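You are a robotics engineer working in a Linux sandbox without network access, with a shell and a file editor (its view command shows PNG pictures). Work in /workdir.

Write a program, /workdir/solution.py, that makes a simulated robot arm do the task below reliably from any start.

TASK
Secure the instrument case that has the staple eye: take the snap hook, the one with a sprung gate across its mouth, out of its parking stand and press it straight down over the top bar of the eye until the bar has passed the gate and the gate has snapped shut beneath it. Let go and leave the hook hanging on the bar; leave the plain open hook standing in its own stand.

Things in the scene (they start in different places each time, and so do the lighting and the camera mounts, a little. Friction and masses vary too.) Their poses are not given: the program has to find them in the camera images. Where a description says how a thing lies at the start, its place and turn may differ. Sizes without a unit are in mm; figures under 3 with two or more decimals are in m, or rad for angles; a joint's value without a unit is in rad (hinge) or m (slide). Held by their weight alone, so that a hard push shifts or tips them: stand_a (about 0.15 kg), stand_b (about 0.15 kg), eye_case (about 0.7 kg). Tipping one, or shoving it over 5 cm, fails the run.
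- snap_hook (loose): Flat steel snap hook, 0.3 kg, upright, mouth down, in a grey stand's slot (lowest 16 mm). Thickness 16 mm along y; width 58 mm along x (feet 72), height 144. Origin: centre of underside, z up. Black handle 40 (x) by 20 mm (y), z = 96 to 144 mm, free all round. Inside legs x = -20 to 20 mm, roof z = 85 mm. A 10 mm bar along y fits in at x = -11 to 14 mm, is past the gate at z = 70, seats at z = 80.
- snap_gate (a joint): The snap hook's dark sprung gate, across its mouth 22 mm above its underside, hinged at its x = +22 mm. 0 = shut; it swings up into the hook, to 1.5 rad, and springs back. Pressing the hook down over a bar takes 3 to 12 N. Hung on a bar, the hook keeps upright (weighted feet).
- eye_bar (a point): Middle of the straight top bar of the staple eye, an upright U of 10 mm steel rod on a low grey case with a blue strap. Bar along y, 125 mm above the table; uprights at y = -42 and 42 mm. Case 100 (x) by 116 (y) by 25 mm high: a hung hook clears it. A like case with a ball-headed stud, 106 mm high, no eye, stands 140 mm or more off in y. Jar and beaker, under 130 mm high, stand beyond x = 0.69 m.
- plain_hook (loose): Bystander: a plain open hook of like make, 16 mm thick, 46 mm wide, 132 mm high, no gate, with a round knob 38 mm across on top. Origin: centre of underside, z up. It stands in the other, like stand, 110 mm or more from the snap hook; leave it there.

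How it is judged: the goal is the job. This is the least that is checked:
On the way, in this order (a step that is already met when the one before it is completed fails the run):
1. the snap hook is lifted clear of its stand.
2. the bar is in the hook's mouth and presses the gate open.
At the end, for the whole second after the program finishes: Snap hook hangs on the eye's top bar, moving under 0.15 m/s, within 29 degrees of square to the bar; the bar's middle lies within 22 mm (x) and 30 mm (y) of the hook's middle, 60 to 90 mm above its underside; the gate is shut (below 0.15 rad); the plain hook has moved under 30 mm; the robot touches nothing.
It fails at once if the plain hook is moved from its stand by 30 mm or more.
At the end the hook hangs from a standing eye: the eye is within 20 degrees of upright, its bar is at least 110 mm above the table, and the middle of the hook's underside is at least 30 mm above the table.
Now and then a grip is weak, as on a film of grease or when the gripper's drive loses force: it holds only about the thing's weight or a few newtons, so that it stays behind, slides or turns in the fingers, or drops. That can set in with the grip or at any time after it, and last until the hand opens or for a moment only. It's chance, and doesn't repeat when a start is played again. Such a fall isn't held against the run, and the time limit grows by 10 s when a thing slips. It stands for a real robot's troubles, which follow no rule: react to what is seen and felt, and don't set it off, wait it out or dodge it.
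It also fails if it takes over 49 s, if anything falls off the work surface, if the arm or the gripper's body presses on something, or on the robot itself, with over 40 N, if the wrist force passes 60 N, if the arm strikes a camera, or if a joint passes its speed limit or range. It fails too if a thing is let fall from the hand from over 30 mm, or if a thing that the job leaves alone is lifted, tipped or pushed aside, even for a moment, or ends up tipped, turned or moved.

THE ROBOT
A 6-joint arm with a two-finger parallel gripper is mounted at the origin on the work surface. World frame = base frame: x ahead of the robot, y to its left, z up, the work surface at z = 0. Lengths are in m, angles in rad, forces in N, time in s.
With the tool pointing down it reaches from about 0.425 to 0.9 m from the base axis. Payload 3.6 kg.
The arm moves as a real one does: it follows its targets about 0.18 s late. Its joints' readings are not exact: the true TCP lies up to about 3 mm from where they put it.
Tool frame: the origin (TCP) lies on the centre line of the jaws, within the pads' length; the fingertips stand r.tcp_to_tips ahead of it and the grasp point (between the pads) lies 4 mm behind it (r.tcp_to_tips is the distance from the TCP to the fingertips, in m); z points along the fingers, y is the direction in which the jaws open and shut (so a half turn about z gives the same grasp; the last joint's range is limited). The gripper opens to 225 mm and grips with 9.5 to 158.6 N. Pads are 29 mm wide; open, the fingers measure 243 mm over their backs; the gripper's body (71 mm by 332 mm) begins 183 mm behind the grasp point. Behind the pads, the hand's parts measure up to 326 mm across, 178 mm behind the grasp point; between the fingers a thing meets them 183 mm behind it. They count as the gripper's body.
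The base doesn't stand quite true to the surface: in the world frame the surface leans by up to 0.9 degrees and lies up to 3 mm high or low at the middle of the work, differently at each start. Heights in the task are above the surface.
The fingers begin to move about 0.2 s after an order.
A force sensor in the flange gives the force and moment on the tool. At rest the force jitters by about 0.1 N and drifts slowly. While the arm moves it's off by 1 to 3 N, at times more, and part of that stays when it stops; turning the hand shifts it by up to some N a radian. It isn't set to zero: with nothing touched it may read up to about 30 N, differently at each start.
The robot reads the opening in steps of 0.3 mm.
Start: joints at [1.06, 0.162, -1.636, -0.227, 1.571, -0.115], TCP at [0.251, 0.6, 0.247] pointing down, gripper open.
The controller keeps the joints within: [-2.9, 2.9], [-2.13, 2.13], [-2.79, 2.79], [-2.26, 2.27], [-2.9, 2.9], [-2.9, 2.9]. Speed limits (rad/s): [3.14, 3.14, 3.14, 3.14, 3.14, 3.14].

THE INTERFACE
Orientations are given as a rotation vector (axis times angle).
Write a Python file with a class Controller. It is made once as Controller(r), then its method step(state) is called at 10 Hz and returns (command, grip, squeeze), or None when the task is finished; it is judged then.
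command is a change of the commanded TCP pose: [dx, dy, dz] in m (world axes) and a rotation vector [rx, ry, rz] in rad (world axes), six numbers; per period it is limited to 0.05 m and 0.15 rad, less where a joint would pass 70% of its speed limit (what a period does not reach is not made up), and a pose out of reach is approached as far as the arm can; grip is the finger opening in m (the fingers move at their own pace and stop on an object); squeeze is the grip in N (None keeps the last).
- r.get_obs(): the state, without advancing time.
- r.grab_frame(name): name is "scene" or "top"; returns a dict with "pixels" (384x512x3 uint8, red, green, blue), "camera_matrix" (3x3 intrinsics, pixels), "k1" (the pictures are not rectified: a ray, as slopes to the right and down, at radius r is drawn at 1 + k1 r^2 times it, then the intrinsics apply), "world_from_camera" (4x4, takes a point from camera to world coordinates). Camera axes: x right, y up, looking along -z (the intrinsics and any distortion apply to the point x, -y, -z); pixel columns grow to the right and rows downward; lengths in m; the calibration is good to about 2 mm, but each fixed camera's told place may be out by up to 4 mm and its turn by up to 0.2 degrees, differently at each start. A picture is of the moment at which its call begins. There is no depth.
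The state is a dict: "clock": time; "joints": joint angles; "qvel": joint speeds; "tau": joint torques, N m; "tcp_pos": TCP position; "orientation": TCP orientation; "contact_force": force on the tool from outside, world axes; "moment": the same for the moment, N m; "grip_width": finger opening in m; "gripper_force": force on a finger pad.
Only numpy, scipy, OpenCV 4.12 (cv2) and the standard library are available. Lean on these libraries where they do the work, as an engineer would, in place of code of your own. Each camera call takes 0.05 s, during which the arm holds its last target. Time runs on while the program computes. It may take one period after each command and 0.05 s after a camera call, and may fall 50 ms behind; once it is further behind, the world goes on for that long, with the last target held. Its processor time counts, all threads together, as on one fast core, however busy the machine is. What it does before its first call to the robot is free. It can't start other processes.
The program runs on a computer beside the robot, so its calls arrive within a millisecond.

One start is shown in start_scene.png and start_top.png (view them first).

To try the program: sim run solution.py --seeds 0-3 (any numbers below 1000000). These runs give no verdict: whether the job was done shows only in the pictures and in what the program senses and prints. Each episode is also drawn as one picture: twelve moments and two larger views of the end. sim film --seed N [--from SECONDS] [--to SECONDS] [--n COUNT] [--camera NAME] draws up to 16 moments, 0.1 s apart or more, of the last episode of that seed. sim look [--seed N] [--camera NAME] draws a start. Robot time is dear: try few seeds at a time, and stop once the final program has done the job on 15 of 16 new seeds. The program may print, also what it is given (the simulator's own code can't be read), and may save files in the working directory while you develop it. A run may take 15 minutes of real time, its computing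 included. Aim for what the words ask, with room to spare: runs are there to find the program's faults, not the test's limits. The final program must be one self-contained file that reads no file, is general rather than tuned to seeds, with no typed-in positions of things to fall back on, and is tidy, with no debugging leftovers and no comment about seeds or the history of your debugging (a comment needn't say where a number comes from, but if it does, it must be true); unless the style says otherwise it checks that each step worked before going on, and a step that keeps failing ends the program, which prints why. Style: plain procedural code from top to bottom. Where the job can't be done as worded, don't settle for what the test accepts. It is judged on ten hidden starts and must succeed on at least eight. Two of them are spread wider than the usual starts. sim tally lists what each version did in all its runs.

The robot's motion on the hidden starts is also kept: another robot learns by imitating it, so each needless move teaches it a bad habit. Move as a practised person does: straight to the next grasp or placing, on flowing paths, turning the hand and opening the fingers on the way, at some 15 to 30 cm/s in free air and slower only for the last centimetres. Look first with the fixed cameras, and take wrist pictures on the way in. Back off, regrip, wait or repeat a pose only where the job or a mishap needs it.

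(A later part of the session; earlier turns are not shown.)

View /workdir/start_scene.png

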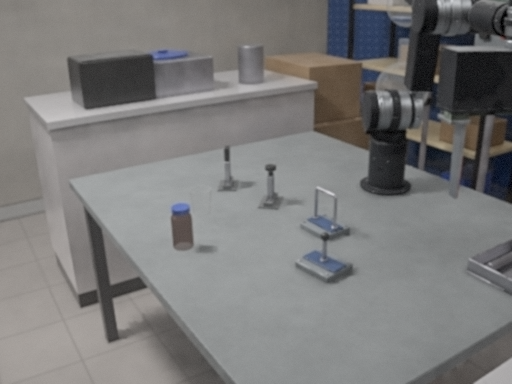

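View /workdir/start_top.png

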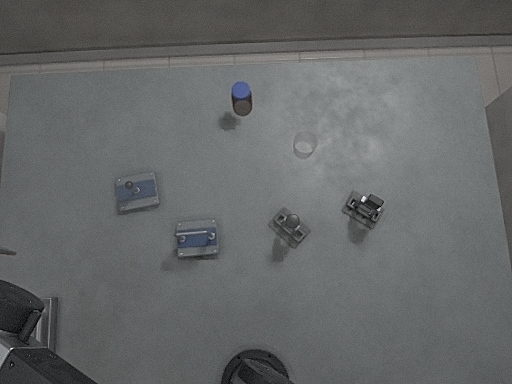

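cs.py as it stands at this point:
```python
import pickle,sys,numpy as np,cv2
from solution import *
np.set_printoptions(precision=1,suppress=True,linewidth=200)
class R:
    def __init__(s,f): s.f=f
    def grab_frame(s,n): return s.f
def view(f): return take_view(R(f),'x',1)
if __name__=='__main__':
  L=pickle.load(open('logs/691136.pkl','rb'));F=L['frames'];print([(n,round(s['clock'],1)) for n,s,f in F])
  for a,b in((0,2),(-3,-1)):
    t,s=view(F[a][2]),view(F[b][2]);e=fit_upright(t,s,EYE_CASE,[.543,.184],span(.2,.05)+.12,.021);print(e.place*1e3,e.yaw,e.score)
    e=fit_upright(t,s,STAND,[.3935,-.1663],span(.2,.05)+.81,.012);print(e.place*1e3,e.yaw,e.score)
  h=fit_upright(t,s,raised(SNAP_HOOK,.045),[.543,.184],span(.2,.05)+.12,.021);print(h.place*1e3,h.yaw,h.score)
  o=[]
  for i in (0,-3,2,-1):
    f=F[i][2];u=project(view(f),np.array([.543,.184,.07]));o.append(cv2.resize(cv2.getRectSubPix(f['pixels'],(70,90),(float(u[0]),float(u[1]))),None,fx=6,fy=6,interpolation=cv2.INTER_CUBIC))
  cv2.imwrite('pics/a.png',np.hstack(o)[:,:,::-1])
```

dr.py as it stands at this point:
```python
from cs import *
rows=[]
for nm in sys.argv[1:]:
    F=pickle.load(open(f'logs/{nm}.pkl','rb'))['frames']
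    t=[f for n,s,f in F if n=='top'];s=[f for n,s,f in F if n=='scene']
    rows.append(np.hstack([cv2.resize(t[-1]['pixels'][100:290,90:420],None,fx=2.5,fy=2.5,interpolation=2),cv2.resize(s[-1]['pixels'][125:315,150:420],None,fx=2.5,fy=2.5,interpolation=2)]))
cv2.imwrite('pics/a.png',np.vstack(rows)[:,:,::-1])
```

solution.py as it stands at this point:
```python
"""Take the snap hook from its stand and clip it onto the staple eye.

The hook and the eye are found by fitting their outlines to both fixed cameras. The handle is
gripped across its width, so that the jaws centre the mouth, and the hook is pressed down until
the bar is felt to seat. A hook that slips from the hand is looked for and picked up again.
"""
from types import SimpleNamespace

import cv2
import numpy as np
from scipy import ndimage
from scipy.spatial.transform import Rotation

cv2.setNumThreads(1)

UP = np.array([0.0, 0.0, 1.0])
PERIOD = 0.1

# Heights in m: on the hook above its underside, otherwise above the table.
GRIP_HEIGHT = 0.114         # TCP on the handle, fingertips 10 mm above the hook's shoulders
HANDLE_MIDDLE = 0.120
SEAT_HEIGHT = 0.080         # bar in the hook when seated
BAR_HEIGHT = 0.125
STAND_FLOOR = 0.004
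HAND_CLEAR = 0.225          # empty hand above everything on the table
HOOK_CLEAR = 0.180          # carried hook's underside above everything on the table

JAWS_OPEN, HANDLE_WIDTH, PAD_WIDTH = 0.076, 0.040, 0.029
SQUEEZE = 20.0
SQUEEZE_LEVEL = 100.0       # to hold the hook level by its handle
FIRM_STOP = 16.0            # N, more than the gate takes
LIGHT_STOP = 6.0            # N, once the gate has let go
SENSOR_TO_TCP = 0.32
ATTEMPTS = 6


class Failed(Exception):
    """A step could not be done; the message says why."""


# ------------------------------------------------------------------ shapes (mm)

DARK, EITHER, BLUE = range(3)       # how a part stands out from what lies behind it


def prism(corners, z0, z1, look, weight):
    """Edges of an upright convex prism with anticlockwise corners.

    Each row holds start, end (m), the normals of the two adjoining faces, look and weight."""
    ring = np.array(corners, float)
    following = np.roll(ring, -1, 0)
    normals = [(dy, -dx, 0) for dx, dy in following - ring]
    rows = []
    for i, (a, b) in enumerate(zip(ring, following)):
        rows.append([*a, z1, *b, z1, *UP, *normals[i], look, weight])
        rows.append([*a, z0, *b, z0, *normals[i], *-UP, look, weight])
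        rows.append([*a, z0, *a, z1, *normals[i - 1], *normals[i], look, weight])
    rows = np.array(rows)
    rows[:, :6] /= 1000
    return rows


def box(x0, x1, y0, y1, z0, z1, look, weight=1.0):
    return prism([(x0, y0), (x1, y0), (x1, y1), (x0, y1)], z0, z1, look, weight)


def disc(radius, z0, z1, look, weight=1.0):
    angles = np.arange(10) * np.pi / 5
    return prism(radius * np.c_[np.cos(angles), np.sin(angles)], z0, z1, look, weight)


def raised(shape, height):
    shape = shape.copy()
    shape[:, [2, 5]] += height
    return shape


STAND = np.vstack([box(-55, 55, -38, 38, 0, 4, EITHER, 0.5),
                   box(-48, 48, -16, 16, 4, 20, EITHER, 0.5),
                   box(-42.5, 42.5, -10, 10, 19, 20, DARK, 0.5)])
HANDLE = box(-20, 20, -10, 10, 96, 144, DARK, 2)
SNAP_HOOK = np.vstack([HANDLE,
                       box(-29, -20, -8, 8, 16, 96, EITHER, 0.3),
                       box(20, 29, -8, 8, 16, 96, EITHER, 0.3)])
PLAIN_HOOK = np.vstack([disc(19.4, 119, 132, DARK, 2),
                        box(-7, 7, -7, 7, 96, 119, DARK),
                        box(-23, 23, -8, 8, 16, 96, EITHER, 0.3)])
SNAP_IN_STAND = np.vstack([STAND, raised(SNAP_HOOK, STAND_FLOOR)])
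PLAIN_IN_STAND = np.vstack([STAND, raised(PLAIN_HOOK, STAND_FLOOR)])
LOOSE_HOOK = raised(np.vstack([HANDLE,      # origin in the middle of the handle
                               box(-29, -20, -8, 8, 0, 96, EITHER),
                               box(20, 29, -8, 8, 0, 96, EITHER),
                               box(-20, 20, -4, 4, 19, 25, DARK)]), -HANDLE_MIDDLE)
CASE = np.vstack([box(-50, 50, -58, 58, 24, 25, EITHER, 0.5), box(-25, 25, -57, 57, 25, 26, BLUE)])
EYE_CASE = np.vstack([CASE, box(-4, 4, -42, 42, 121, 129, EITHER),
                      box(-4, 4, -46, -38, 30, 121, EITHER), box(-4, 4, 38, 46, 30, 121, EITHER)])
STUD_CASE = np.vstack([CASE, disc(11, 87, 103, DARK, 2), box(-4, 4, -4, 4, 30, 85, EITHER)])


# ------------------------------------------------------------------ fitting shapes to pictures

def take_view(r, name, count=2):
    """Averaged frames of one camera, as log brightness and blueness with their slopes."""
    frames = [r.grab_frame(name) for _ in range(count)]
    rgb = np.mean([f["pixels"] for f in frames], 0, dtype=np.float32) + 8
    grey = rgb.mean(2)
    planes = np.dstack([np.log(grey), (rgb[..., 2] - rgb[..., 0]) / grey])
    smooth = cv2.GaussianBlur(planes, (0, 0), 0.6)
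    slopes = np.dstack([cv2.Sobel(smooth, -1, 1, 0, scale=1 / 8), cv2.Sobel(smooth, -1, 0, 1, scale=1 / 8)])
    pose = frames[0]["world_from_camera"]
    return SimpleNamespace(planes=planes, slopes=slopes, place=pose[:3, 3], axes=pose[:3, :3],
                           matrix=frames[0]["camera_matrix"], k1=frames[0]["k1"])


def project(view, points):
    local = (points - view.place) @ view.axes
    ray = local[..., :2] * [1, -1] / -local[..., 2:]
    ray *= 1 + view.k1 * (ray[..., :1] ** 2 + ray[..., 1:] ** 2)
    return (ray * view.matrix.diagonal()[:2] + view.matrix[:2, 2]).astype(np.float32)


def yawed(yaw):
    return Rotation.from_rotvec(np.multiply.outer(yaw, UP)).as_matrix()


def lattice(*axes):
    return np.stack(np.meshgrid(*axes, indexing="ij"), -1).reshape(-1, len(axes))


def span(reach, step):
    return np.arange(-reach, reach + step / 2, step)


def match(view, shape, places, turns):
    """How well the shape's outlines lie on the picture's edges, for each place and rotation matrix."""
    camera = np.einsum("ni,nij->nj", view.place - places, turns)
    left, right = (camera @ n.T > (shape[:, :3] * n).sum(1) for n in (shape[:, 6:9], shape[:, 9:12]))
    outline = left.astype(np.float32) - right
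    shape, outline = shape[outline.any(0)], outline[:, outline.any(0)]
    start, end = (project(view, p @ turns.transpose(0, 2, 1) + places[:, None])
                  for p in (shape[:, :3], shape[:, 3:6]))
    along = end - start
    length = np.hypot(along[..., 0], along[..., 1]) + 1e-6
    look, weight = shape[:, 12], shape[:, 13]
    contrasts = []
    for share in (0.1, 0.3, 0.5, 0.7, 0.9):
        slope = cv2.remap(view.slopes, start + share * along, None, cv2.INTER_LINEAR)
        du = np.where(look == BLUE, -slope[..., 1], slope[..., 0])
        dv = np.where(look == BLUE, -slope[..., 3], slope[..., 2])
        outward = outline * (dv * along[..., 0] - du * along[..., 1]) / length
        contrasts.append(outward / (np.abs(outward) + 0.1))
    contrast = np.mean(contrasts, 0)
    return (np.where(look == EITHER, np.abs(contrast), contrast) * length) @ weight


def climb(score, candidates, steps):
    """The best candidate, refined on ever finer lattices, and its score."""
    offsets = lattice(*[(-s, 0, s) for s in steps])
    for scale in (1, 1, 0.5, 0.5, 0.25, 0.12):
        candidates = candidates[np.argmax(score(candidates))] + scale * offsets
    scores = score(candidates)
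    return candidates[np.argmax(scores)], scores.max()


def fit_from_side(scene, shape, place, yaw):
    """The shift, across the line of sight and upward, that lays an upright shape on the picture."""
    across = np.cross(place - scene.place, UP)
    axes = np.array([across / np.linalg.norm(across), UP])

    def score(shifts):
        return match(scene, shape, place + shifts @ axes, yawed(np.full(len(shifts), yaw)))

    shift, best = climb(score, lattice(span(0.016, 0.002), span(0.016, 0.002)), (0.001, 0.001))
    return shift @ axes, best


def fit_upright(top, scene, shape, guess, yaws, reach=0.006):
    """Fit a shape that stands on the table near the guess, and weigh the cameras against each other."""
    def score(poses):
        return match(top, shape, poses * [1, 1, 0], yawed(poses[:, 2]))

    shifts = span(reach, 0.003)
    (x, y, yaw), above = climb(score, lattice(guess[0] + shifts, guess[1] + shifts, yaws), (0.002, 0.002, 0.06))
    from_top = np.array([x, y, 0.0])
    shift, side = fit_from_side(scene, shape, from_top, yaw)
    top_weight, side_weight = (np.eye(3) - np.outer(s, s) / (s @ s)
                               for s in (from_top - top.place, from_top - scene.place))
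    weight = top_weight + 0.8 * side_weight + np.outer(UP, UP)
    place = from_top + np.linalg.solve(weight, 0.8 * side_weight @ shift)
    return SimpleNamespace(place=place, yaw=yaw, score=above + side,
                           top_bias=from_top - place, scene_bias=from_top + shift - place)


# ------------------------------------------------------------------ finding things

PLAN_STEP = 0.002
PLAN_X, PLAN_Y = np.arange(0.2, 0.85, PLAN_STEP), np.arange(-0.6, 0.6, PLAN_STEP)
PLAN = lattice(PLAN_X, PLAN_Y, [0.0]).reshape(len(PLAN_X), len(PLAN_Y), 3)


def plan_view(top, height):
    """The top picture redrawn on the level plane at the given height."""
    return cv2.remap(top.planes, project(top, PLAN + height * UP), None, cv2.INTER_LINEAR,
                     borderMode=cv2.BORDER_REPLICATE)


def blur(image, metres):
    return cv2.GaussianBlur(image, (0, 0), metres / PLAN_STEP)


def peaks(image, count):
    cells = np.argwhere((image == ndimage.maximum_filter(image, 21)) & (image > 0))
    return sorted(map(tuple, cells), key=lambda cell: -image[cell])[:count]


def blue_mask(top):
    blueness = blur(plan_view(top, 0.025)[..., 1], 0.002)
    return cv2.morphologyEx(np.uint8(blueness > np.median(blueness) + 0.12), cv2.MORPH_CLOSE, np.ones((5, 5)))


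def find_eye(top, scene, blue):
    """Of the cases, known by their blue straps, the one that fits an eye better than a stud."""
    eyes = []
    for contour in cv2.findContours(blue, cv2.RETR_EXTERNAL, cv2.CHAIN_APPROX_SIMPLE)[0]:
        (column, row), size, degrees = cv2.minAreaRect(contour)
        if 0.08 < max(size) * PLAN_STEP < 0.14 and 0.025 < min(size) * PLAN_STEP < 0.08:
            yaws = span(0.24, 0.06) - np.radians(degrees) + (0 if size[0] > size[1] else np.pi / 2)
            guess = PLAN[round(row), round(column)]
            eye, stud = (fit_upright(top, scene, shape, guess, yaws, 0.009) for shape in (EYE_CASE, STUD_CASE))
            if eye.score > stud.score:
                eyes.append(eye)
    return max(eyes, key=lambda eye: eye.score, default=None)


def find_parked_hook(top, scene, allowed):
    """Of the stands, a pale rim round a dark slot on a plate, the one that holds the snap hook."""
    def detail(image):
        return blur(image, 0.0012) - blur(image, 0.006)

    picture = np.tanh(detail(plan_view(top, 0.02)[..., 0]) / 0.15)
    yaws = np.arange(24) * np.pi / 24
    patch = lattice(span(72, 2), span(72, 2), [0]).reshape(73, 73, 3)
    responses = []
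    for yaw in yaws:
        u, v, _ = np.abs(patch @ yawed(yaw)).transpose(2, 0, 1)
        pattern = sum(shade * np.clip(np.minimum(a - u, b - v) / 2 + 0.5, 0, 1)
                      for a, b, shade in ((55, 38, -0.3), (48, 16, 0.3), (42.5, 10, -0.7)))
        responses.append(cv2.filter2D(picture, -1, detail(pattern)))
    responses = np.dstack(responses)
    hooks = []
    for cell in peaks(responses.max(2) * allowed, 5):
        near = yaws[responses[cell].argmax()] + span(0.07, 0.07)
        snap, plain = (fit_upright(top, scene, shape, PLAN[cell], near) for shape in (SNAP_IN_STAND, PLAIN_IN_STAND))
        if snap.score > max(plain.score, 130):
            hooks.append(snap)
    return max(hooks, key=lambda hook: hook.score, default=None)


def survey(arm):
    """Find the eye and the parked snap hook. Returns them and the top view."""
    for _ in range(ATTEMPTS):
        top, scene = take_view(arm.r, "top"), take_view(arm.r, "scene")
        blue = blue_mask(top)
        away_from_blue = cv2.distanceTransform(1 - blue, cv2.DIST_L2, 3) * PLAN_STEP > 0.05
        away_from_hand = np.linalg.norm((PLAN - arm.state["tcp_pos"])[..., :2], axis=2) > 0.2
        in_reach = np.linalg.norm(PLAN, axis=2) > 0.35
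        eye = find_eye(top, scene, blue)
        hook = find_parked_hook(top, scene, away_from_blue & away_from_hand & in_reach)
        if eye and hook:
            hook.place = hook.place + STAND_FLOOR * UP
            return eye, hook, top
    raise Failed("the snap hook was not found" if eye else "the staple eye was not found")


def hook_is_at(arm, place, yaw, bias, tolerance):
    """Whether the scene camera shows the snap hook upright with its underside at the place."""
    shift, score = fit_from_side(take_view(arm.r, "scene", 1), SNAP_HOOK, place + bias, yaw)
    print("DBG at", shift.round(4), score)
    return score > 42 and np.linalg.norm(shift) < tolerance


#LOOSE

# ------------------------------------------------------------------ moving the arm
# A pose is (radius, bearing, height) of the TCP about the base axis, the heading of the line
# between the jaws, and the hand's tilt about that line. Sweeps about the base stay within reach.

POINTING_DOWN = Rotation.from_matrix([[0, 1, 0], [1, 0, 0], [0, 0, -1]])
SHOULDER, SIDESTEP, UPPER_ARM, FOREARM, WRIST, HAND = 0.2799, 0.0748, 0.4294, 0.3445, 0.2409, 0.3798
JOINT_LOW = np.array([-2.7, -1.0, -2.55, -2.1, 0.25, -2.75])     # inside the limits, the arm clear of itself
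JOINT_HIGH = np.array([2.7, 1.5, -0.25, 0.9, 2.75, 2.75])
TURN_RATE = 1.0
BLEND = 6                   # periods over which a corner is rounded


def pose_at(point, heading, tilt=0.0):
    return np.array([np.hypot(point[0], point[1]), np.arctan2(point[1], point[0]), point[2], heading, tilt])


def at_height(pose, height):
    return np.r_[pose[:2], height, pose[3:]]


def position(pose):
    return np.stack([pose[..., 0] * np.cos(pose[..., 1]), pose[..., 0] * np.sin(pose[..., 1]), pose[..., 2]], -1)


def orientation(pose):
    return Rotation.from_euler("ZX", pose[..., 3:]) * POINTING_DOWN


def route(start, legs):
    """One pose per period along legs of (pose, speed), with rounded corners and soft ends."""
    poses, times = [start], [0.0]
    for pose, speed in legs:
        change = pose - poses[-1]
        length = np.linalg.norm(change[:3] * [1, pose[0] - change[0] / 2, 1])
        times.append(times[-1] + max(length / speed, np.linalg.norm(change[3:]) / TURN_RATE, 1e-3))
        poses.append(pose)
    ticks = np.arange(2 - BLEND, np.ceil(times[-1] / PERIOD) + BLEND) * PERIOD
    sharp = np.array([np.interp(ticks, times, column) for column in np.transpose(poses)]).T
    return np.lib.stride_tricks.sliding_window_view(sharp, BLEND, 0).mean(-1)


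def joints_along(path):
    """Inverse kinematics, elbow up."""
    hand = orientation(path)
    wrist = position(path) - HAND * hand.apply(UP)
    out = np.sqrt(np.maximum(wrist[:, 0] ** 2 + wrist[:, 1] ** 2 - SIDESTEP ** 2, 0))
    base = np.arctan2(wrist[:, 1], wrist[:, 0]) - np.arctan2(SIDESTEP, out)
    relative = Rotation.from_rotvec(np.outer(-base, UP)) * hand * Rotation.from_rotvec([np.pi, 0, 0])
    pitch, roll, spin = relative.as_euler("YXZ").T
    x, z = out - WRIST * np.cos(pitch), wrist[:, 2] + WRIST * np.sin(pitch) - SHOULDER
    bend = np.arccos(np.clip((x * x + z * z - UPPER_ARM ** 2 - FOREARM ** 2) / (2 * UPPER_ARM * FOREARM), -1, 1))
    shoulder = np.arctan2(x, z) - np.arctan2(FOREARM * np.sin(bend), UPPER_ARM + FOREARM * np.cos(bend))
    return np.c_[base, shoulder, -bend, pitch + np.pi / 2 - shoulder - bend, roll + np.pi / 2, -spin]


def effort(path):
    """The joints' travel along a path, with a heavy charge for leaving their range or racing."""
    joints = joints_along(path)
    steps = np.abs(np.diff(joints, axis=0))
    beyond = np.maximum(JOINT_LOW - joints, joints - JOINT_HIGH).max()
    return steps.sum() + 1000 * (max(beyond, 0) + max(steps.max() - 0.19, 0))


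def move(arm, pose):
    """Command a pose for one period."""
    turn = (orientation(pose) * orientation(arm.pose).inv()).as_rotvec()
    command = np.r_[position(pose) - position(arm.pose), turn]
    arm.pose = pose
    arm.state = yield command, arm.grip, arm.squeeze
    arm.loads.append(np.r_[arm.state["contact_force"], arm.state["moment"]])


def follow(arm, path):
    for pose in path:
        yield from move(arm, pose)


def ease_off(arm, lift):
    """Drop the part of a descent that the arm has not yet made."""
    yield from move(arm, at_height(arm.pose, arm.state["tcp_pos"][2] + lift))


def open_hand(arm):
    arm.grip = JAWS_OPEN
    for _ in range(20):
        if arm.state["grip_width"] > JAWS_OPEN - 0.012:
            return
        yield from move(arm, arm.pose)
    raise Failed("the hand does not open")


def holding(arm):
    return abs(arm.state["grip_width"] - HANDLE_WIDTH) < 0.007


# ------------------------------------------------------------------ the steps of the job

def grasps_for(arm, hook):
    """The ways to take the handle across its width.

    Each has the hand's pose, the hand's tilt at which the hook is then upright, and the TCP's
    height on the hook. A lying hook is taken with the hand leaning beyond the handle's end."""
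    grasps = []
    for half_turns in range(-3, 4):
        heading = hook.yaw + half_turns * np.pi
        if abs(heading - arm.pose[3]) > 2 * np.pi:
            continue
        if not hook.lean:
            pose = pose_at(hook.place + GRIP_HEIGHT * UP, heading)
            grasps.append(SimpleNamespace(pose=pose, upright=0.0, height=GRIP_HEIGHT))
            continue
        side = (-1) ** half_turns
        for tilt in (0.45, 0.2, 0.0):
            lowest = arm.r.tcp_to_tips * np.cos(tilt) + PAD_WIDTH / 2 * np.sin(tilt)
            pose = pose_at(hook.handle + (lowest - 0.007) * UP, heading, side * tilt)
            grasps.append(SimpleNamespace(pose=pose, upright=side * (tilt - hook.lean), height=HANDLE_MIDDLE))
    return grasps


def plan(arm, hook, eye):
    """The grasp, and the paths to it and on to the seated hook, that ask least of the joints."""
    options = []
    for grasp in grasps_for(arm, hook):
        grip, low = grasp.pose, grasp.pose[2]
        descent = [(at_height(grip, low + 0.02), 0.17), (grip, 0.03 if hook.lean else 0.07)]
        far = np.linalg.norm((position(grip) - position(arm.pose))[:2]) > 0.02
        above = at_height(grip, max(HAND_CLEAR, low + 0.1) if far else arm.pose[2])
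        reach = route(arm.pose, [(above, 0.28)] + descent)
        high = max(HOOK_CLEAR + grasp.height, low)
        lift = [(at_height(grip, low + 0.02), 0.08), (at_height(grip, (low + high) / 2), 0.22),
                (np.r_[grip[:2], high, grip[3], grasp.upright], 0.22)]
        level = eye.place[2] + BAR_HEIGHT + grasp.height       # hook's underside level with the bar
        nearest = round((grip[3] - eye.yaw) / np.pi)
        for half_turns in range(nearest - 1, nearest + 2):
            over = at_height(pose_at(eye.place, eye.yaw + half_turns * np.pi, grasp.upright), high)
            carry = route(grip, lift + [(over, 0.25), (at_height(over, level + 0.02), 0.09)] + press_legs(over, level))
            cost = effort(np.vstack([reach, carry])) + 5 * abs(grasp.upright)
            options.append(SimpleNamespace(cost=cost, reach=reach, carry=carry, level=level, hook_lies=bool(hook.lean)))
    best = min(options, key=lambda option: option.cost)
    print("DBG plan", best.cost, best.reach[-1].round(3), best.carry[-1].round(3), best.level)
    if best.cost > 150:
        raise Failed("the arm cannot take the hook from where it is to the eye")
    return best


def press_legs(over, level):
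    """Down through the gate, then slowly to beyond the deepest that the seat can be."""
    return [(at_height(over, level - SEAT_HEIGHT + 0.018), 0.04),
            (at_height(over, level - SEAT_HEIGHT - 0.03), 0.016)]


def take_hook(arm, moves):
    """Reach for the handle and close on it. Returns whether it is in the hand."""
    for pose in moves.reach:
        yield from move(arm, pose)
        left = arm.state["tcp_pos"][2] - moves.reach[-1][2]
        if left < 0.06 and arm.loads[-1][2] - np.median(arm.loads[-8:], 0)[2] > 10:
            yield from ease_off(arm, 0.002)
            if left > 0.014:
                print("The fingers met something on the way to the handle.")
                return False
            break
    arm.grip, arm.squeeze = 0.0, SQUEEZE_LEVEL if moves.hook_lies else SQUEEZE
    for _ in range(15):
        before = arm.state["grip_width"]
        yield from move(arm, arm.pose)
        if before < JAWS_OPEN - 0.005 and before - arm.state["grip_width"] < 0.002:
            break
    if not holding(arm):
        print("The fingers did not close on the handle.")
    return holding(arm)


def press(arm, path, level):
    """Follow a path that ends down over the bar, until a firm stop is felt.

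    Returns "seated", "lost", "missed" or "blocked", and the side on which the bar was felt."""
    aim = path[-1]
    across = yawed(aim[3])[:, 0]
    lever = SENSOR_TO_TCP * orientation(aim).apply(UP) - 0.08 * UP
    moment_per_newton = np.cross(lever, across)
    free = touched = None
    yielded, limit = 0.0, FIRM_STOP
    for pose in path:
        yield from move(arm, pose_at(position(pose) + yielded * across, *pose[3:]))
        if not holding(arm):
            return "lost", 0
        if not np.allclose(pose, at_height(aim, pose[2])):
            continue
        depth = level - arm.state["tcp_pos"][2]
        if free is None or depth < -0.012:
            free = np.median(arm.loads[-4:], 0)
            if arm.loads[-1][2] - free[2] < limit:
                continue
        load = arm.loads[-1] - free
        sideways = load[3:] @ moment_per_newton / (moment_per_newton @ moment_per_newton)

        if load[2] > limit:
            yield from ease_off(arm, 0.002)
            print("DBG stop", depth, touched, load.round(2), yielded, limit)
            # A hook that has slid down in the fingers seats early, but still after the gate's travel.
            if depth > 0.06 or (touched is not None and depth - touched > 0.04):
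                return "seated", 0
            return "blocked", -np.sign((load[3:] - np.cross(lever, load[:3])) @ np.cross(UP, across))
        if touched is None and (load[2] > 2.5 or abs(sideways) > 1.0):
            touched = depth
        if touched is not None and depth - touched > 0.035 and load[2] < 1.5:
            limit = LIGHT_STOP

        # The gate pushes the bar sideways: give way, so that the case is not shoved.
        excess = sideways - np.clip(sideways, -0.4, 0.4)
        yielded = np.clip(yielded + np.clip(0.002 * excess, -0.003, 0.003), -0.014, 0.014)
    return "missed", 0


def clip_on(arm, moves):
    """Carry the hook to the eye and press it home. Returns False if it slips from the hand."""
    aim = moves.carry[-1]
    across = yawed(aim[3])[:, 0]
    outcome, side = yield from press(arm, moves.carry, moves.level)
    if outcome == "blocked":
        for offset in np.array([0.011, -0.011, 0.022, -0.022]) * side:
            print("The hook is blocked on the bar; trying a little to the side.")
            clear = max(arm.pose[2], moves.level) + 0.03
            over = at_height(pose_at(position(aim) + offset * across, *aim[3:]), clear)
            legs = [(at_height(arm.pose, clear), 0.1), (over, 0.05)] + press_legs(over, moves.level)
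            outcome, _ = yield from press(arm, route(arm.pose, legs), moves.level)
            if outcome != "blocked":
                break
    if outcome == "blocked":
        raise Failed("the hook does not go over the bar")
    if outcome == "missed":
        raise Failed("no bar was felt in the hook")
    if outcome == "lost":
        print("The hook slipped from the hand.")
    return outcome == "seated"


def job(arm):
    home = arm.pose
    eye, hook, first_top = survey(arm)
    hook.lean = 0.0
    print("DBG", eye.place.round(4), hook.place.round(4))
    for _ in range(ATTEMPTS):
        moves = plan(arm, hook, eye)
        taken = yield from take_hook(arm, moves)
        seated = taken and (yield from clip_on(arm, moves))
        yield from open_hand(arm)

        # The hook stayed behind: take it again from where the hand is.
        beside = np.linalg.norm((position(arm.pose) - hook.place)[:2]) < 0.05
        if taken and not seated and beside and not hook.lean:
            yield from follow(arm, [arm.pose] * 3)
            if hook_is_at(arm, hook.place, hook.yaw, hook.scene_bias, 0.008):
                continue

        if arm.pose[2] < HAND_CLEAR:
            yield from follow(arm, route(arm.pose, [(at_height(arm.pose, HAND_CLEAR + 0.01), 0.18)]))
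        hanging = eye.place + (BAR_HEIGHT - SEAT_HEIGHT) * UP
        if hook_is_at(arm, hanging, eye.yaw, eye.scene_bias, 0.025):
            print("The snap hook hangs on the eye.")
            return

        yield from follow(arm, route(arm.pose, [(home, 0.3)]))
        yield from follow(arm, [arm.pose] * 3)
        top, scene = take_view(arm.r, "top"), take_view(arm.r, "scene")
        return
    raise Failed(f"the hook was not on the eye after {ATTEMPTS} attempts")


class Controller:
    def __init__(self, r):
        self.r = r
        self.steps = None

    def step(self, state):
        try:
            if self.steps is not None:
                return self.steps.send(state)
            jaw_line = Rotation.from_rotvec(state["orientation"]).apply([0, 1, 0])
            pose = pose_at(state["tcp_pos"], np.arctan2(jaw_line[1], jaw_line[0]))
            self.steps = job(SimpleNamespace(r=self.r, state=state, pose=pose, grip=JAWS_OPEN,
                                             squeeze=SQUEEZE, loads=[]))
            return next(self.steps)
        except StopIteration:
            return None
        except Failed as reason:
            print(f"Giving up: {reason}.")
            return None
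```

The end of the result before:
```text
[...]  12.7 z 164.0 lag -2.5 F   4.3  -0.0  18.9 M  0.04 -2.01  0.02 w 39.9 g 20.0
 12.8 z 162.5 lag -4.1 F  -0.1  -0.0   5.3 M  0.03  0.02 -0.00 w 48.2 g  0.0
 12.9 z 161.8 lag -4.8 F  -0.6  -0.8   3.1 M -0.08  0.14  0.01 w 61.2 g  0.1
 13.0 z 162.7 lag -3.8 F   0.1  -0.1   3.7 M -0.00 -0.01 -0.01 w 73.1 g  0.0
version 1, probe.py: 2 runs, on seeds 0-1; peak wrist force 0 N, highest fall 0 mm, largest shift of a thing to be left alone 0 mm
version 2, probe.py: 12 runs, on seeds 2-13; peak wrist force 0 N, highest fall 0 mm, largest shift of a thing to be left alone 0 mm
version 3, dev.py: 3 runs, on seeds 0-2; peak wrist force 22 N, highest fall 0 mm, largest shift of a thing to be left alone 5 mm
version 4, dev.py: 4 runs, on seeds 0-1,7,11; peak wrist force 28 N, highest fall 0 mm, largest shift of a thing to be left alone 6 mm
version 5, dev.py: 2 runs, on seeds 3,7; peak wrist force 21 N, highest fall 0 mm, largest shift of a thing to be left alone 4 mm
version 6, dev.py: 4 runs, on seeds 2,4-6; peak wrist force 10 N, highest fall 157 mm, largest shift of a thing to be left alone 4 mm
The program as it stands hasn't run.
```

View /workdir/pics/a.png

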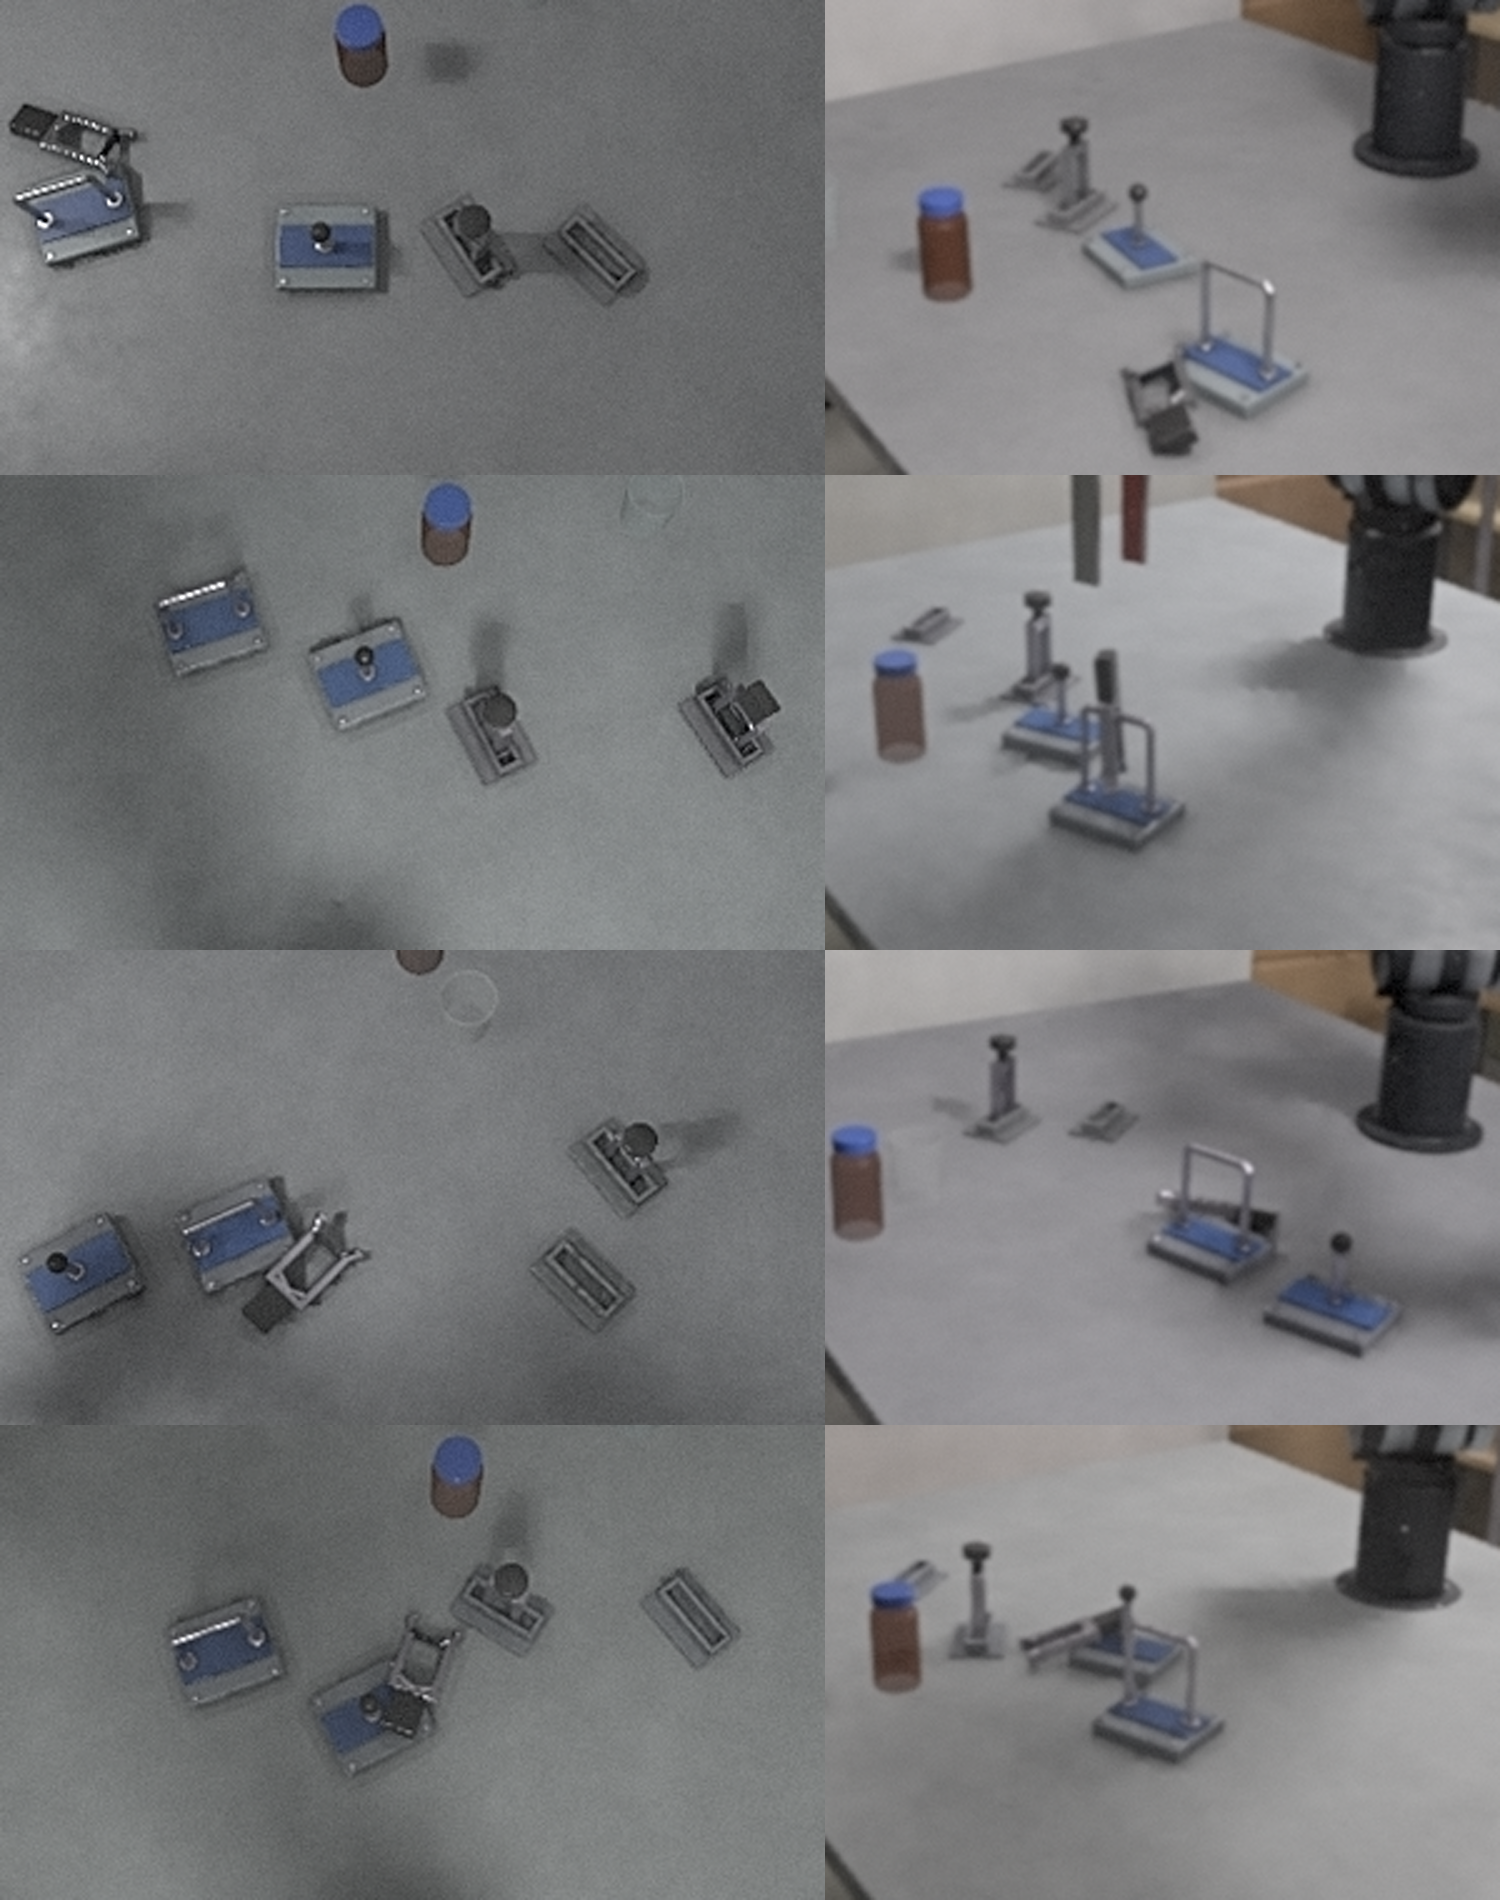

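```bash
cd /workdir; python3 - <<'E'
s=open('solution.py').read()
def rep(a,b):
    global s
    assert a in s,a
    s=s.replace(a,b)
def between(a,b,new):
    global s
    i=s.index(a);j=s.index(b,i);s=s[:i]+new+s[j:]
between('LOOSE_HOOK =','CASE = ','''LOOSE_HOOK = raised(np.vstack([HANDLE,      # origin in the middle of the handle
                               box(-29, -20, -8, 8, 14, 96, EITHER), box(20, 29, -8, 8, 14, 96, EITHER),
                               box(-35, -26, -8, 8, 0, 10, EITHER), box(26, 35, -8, 8, 0, 10, EITHER),
                               box(-20, 20, -4, 4, 19, 25, DARK)]), -HANDLE_MIDDLE)
''')
between('def survey(arm)','# ------------------------------------------------------------------ moving','''def survey(arm):
    """Find the eye and the parked snap hook. Returns them and the two views."""
    for _ in range(3):
        top, scene = take_view(arm.r, "top"), take_view(arm.r, "scene")
        blue = blue_mask(top)
        away_from_blue = cv2.distanceTransform(1 - blue, cv2.DIST_L2, 3) * PLAN_STEP > 0.05
        away_from_hand = np.linalg.norm((PLAN - arm.state["tcp_pos"])[..., :2], axis=2) > 0.2
        in_reach = np.linalg.norm(PLAN, axis=2) > 0.35
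        eye = find_eye(top, scene, blue)
        parked = find_parked_hook(top, scene, away_from_blue & away_from_hand & in_reach)
        if eye and parked:
            return eye, parked, (top, scene)
    raise Failed("the snap hook was not found" if eye else "the staple eye was not found")


def standing_hook(parked):
    """A hook's pose: the middle of its handle, and its yaw, roll and lean from upright."""
    return SimpleNamespace(handle=parked.place + (STAND_FLOOR + HANDLE_MIDDLE) * UP,
                           yaw=parked.yaw, roll=0.0, lean=0.0)


def hook_is_upright(scene, near, height, tolerance):
    """Whether the scene camera shows the snap hook upright, at that height above a fitted thing."""
    shift, score = fit_from_side(scene, SNAP_HOOK, near.place + near.scene_bias + height * UP, near.yaw)
    print("DBG at", shift.round(4), score)
    return score > 42 and np.linalg.norm(shift) < tolerance


def changes_only(view, earlier):
    """The view with its slopes faded out wherever it looks as it did earlier."""
    change = cv2.GaussianBlur(view.planes[..., 0] - earlier.planes[..., 0], (0, 0), 0.8)
    changed = cv2.dilate(np.clip(np.abs(change) / 0.1 - 0.5, 0, 1), np.ones((3, 3)))
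    return SimpleNamespace(**{**vars(view), "slopes": view.slopes * changed[..., None]})


def find_fallen_hook(views, earlier, eye):
    """Fit the hook, in any attitude, to what has changed since the earlier views.

    The handle's place is sought along the top camera's lines of sight. The eye's fit tells
    how far each camera is out."""
    top, scene = map(changes_only, views, earlier)
    extremes = np.array([[-0.032, 0, -0.118], [0.032, 0, -0.118], [-0.02, 0, 0.024], [0.02, 0, 0.024]])

    def unpack(poses):
        seen = np.c_[poses[:, :2], np.full(len(poses), 0.02)]
        handles = seen + (top.place - seen) * (poses[:, 2:3] - 0.02) / (top.place[2] - 0.02)
        return handles - eye.top_bias * [1, 1, 0], Rotation.from_euler("ZYX", poses[:, 3:]).as_matrix()

    def from_above(poses):
        handles, turns = unpack(poses)
        return match(top, LOOSE_HOOK, handles + eye.top_bias * [1, 1, 0], turns)

    def from_both(poses):
        handles, turns = unpack(poses)
        lowest = handles[:, 2] + (turns[:, 2] @ extremes.T).min(1) - eye.place[2]
        unsupported = 3000 * np.maximum(0.006 - lowest, 0) + 300 * np.maximum(lowest - 0.012, 0)
        return from_above(poses) + match(scene, LOOSE_HOOK, handles + eye.scene_bias, turns) - unsupported

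    darkened = blur(plan_view(earlier[0], 0.02)[..., 0] - plan_view(top, 0.02)[..., 0], 0.01)
    fits = []
    for cell in peaks(darkened, 3):
        x, y, _ = PLAN[cell]
        for height, lean in ((0.02, np.pi / 2), (0.1, 0.7)):
            poses = lattice(x + span(0.016, 0.004), y + span(0.016, 0.004), [height],
                            span(np.pi, np.pi / 20), [0], [lean])
            pose = poses[np.argmax(from_above(poses))]
            poses = lattice(pose[:1], pose[1:2], np.arange(0.008, 0.135, 0.006), pose[3] + span(0.1, 0.1),
                            span(0.6, 0.3), lean + span(0.6, 0.1))
            scores = from_both(poses)
            fits.append((scores.max(), poses[np.argmax(scores)]))
    starts = sorted(fits, key=lambda fit: -fit[0])[:2]
    pose, score = max((climb(from_both, pose[None], (0.002, 0.002, 0.003, 0.05, 0.12, 0.05)) for _, pose in starts),
                      key=lambda fit: fit[1])
    print("DBG fallen", pose.round(3), score, [round(f[0]) for f in fits])
    if score < 120:
        return None
    return SimpleNamespace(handle=unpack(pose[None])[0][0], yaw=pose[3], roll=pose[4], lean=pose[5])


''')
rep('''# A pose is (radius, bearing, height) of the TCP about the base axis, the heading of the line
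# between the jaws, and the hand's tilt about that line. Sweeps about the base stay within reach.''',
'''# A pose is the TCP's radius, bearing and height about the base axis, the heading and slope of the
# line between the jaws, and the hand's tilt about that line. Sweeps about the base stay in reach.''')
between('def pose_at','def at_height','''def pose_at(point, heading, slope=0.0, tilt=0.0):
    return np.array([np.hypot(*point[:2]), np.arctan2(point[1], point[0]), point[2], heading, slope, tilt])


''')
rep('"ZX"','"ZYX"')
between('def grasps_for','def press_legs','''def grasps_for(arm, hook):
    """The ways to take the handle across its width.

    Each has the hand's pose, the hand's tilt at which the hook is then upright, and the TCP's
    height on the hook. For a fallen hook the hand leans the same way as the handle."""
    grasps = []
    nearest = round((arm.pose[3] - hook.yaw) / np.pi)
    for half_turns in range(nearest - 1, nearest + 2):
        side = (-1) ** half_turns
        for tilt in {min(hook.lean, most) for most in (0.6, 0.4, 0.2, 0.0)}:
            lowest_corner = arm.r.tcp_to_tips * np.cos(tilt) + PAD_WIDTH / 2 * abs(np.sin(tilt))
            above_middle = lowest_corner - 0.007 * (1 + max(np.cos(hook.lean), 0))
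            pose = pose_at(hook.handle + above_middle * UP, hook.yaw + half_turns * np.pi,
                           side * np.clip(hook.roll, -0.25, 0.25), side * tilt)
            grasps.append(SimpleNamespace(pose=pose, upright=side * (tilt - hook.lean),
                                          height=HANDLE_MIDDLE + above_middle * np.cos(hook.lean)))
    return grasps


def plan(arm, hook, eye):
    """The paths to the grasp, and on to the seated hook, that ask least of the joints."""
    fallen = hook.lean > 0.3
    options = []
    for grasp in grasps_for(arm, hook):
        grip, low = grasp.pose, grasp.pose[2]
        far = np.linalg.norm((position(grip) - position(arm.pose))[:2]) > 0.02
        reach = route(arm.pose, [(at_height(grip, HAND_CLEAR if far else arm.pose[2]), 0.28),
                                 (at_height(grip, low + (0.035 if fallen else 0.02)), 0.17),
                                 (grip, 0.025 if fallen else 0.07)])
        high = HOOK_CLEAR + grasp.height
        lift = [(at_height(grip, low + 0.02), 0.08), (at_height(grip, (low + high) / 2), 0.22),
                (np.r_[grip[:2], high, grip[3], 0, grasp.upright], 0.22)]
        level = eye.place[2] + BAR_HEIGHT + grasp.height       # hook's underside level with the bar
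        nearest = round((grip[3] - eye.yaw) / np.pi)
        for half_turns in range(nearest - 1, nearest + 2):
            over = at_height(pose_at(eye.place, eye.yaw + half_turns * np.pi, 0, grasp.upright), high)
            legs = lift + [(over, 0.26), (at_height(over, level + 0.02), 0.09)] + press_legs(over, level)
            carry = route(grip, legs)
            cost = effort(np.vstack([reach, carry])) + 8 * abs(grasp.upright)
            options.append(SimpleNamespace(cost=cost, reach=reach, carry=carry, level=level,
                                           squeeze=SQUEEZE_LEVEL if fallen else SQUEEZE))
    best = min(options, key=lambda option: option.cost)
    print("DBG plan", best.cost, best.reach[-1].round(3), best.carry[-1].round(3), best.level)
    if best.cost > 150:
        raise Failed("the arm cannot take the hook from where it is to the eye")
    return best


''')
rep('SQUEEZE_LEVEL if moves.hook_lies else SQUEEZE','moves.squeeze')
rep('GRIP_HEIGHT = 0.114         # TCP on the handle, fingertips 10 mm above the hook\'s shoulders\n','')
rep('''        depth = level - arm.state["tcp_pos"][2]
        if free''','''        arm.squeeze = SQUEEZE
        depth = level - arm.state["tcp_pos"][2]
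        if free''')
between('def job(arm)','class Controller','''def job(arm):
    home = arm.pose
    eye, parked, first_views = survey(arm)
    hook = standing_hook(parked)
    print("DBG", eye.place.round(4), hook.handle.round(4))
    for _ in range(ATTEMPTS):
        moves = plan(arm, hook, eye)
        taken = yield from take_hook(arm, moves)
        if taken:
            yield from clip_on(arm, moves)
        yield from open_hand(arm)

        # If the hook stayed behind in its stand, take it again from where the hand is.
        if taken and not hook.lean and distance_across(arm, hook.handle) < 0.05:
            if hook_is_upright(take_view(arm.r, "scene", 1), parked, STAND_FLOOR, 0.008):
                continue

        # Draw the fingers clear and see whether the hook hangs on the bar.
        if arm.pose[2] < HAND_CLEAR:
            yield from follow(arm, route(arm.pose, [(at_height(arm.pose, HAND_CLEAR + 0.01), 0.18)]))
        if hook_is_upright(take_view(arm.r, "scene", 1), eye, BAR_HEIGHT - SEAT_HEIGHT, 0.025):
            return

        # It does not: move out of the cameras' way and look for it.
        yield from follow(arm, route(arm.pose, [(home, 0.3)]))
        yield from follow(arm, [home] * 3)
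        views = take_view(arm.r, "top"), take_view(arm.r, "scene")
        eye = fit_upright(*views, EYE_CASE, eye.place, eye.yaw + span(0.3, 0.06), 0.024)
        if eye.score < 130:
            raise Failed("the eye no longer stands where it stood")
        if hook_is_upright(views[1], eye, BAR_HEIGHT - SEAT_HEIGHT, 0.025):
            return
        parked = fit_upright(*views, SNAP_IN_STAND, parked.place, parked.yaw + span(0.2, 0.07), 0.015)
        print("DBG refit", eye.score, parked.score)
        if hook_is_upright(views[1], parked, STAND_FLOOR, 0.008):
            hook = standing_hook(parked)
        else:
            hook = find_fallen_hook(views, first_views, eye)
        if hook is None:
            raise Failed("the fallen hook was not found")
    raise Failed(f"the hook was not on the eye after {ATTEMPTS} attempts")


''')
rep('''        except StopIteration:
''','''        except StopIteration:
            print("The snap hook hangs on the eye.")
''')
rep('''    """Carry the hook to the eye and press it home. Returns False if it slips from the hand."""''','''    """Carry the hook to the eye and press it home, unless it slips from the hand."""''')
rep('''    return outcome == "seated"\n''','')
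rep('''def holding(arm)''','''def distance_across(arm, point):
    """Level distance from the hand to a point."""
    return np.linalg.norm((position(arm.pose) - point)[:2])


def holding(arm)''')
rep('np.linalg.norm((position(grip) - position(arm.pose))[:2]) > 0.02','distance_across(arm, hook.handle) > 0.02')
open('solution.py','w').write(s)
E
cat > fo.py <<'E'
from cs import *
import time
np.set_printoptions(precision=3)
def tile(f,shape,place,turn,h=45,z=5):
    v=view(f);u=project(v,place+turn@[0,0,-.045]).round().astype(int)-h
    im=cv2.resize(cv2.getRectSubPix(f['pixels'],(2*h,2*h),(u[0]+h-.5,u[1]+h-.5)),None,fx=z,fy=z,interpolation=cv2.INTER_CUBIC)
    im=np.clip(im*(140/np.median(im)),0,255).astype(np.uint8);raw=im.copy()
    cam=(v.place-place)@turn
    for e in shape:
        if ((cam-e[:3])@e[6:9]>0)!=((cam-e[:3])@e[9:12]>0):
            a,b=((project(v,np.array([e[:3],e[3:6]])@turn.T+place)-u+.5)*z-.5).round().astype(int)
            cv2.line(im,tuple(a.tolist()),tuple(b.tolist()),(255,255,0),1)
    return np.hstack([raw,im])
class R2:
    tcp_to_tips=.008
    def __init__(s,F): s.F=list(F)
    def grab_frame(s,n): return s.F.pop(0)[2]
rows=[]
for nm in sys.argv[1:]:
    L=pickle.load(open(f'logs/{nm}.pkl','rb'));F=L['frames'];st=L['steps'][0][0]
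    arm=SimpleNamespace(r=R2(F),state=st,pose=pose_at(st['tcp_pos'],-.396))
    eye,parked,first=survey(arm)
    i=[k for k,f in enumerate(F) if f[0]=='top'][2];r=R2(F[i:]);t=time.process_time()
    views=take_view(r,'top'),take_view(r,'scene')
    e=fit_upright(*views, EYE_CASE, eye.place, eye.yaw + span(0.3, 0.06), 0.024);print(nm,'eye',eye.place,e.place,eye.score,e.score)
    p=fit_upright(*views, SNAP_IN_STAND, parked.place, parked.yaw + span(0.2, 0.07), 0.015);print(p.score,hook_is_upright(views[1], p, STAND_FLOOR, 0.008))
    h=find_fallen_hook(views,first,e);print(time.process_time()-t)
    if not h: continue
    try: plan(arm,h,e)
    except Failed as x: print(x)
    print(time.process_time()-t)
    T=Rotation.from_euler('ZYX',[h.yaw,h.roll,h.lean]).as_matrix()
    rows.append(np.hstack([tile(F[i][2],LOOSE_HOOK,h.handle+e.top_bias*[1,1,0],T),tile(F[i+2][2],LOOSE_HOOK,h.handle+e.scene_bias,T)]))
cv2.imwrite('pics/a.png',np.vstack(rows)[:,:,::-1])
E
python3 fo.py 511145 059649 938855
```

View /workdir/pics/a.png

```text
511145 eye [ 0.605  0.357 -0.002] [ 0.605  0.357 -0.002] 283.8765638223849 281.03830380091676
DBG at [ 0.009 -0.005  0.019] 7.618290716374758
99.05878085254226 False
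DBG fallen [ 0.726  0.412  0.02   2.701 -0.106  1.577] 327.7184453249991 [306, 204, 189, 130, 145, 133]
5.508412467
DBG plan 459.72869603132756 [ 0.836  0.519  0.027 -3.582 -0.106  0.6  ] [ 0.703  0.533  0.133 -2.923  0.    -0.977] 0.24332339059938715
the arm cannot take the hook from where it is to the eye
5.568778509
059649 eye [ 0.493  0.173 -0.001] [ 0.494  0.172 -0.   ] 278.7973081851378 237.77718017157167
DBG at [ 0.003 -0.002  0.013] 4.229450067132711
123.89712149407715 False
DBG fallen [ 0.402  0.145  0.016 -2.431  0.36   1.608] 313.22548220306635 [273, 165, 186, 158, 63, 45]
5.408159771999999
DBG plan 633.6077696293283 [ 0.43   0.343  0.016 -2.431  0.25   0.   ] [ 0.523  0.334  0.135 -2.821  0.    -1.608] 0.24485957475609765
the arm cannot take the hook from where it is to the eye
5.469331549
938855 eye [ 0.548  0.184 -0.002] [ 0.548  0.185 -0.002] 226.42185872490518 230.3343996689655
DBG at [-0.01   0.004 -0.019] 5.182165298610926
116.5531635501422 False
DBG fallen [ 0.476 -0.027  0.049 -1.997  0.316  1.306] 242.38925125449896 [134, 92, 202, 220, 53, 56]
5.021033479
DBG plan 911.6087646418863 [ 0.476 -0.06   0.051 -1.997  0.25   0.2  ] [ 0.578  0.325  0.134 -2.774  0.    -1.106] 0.2436176187959842
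the arm cannot take the hook from where it is to the eye
5.087134949999999
```

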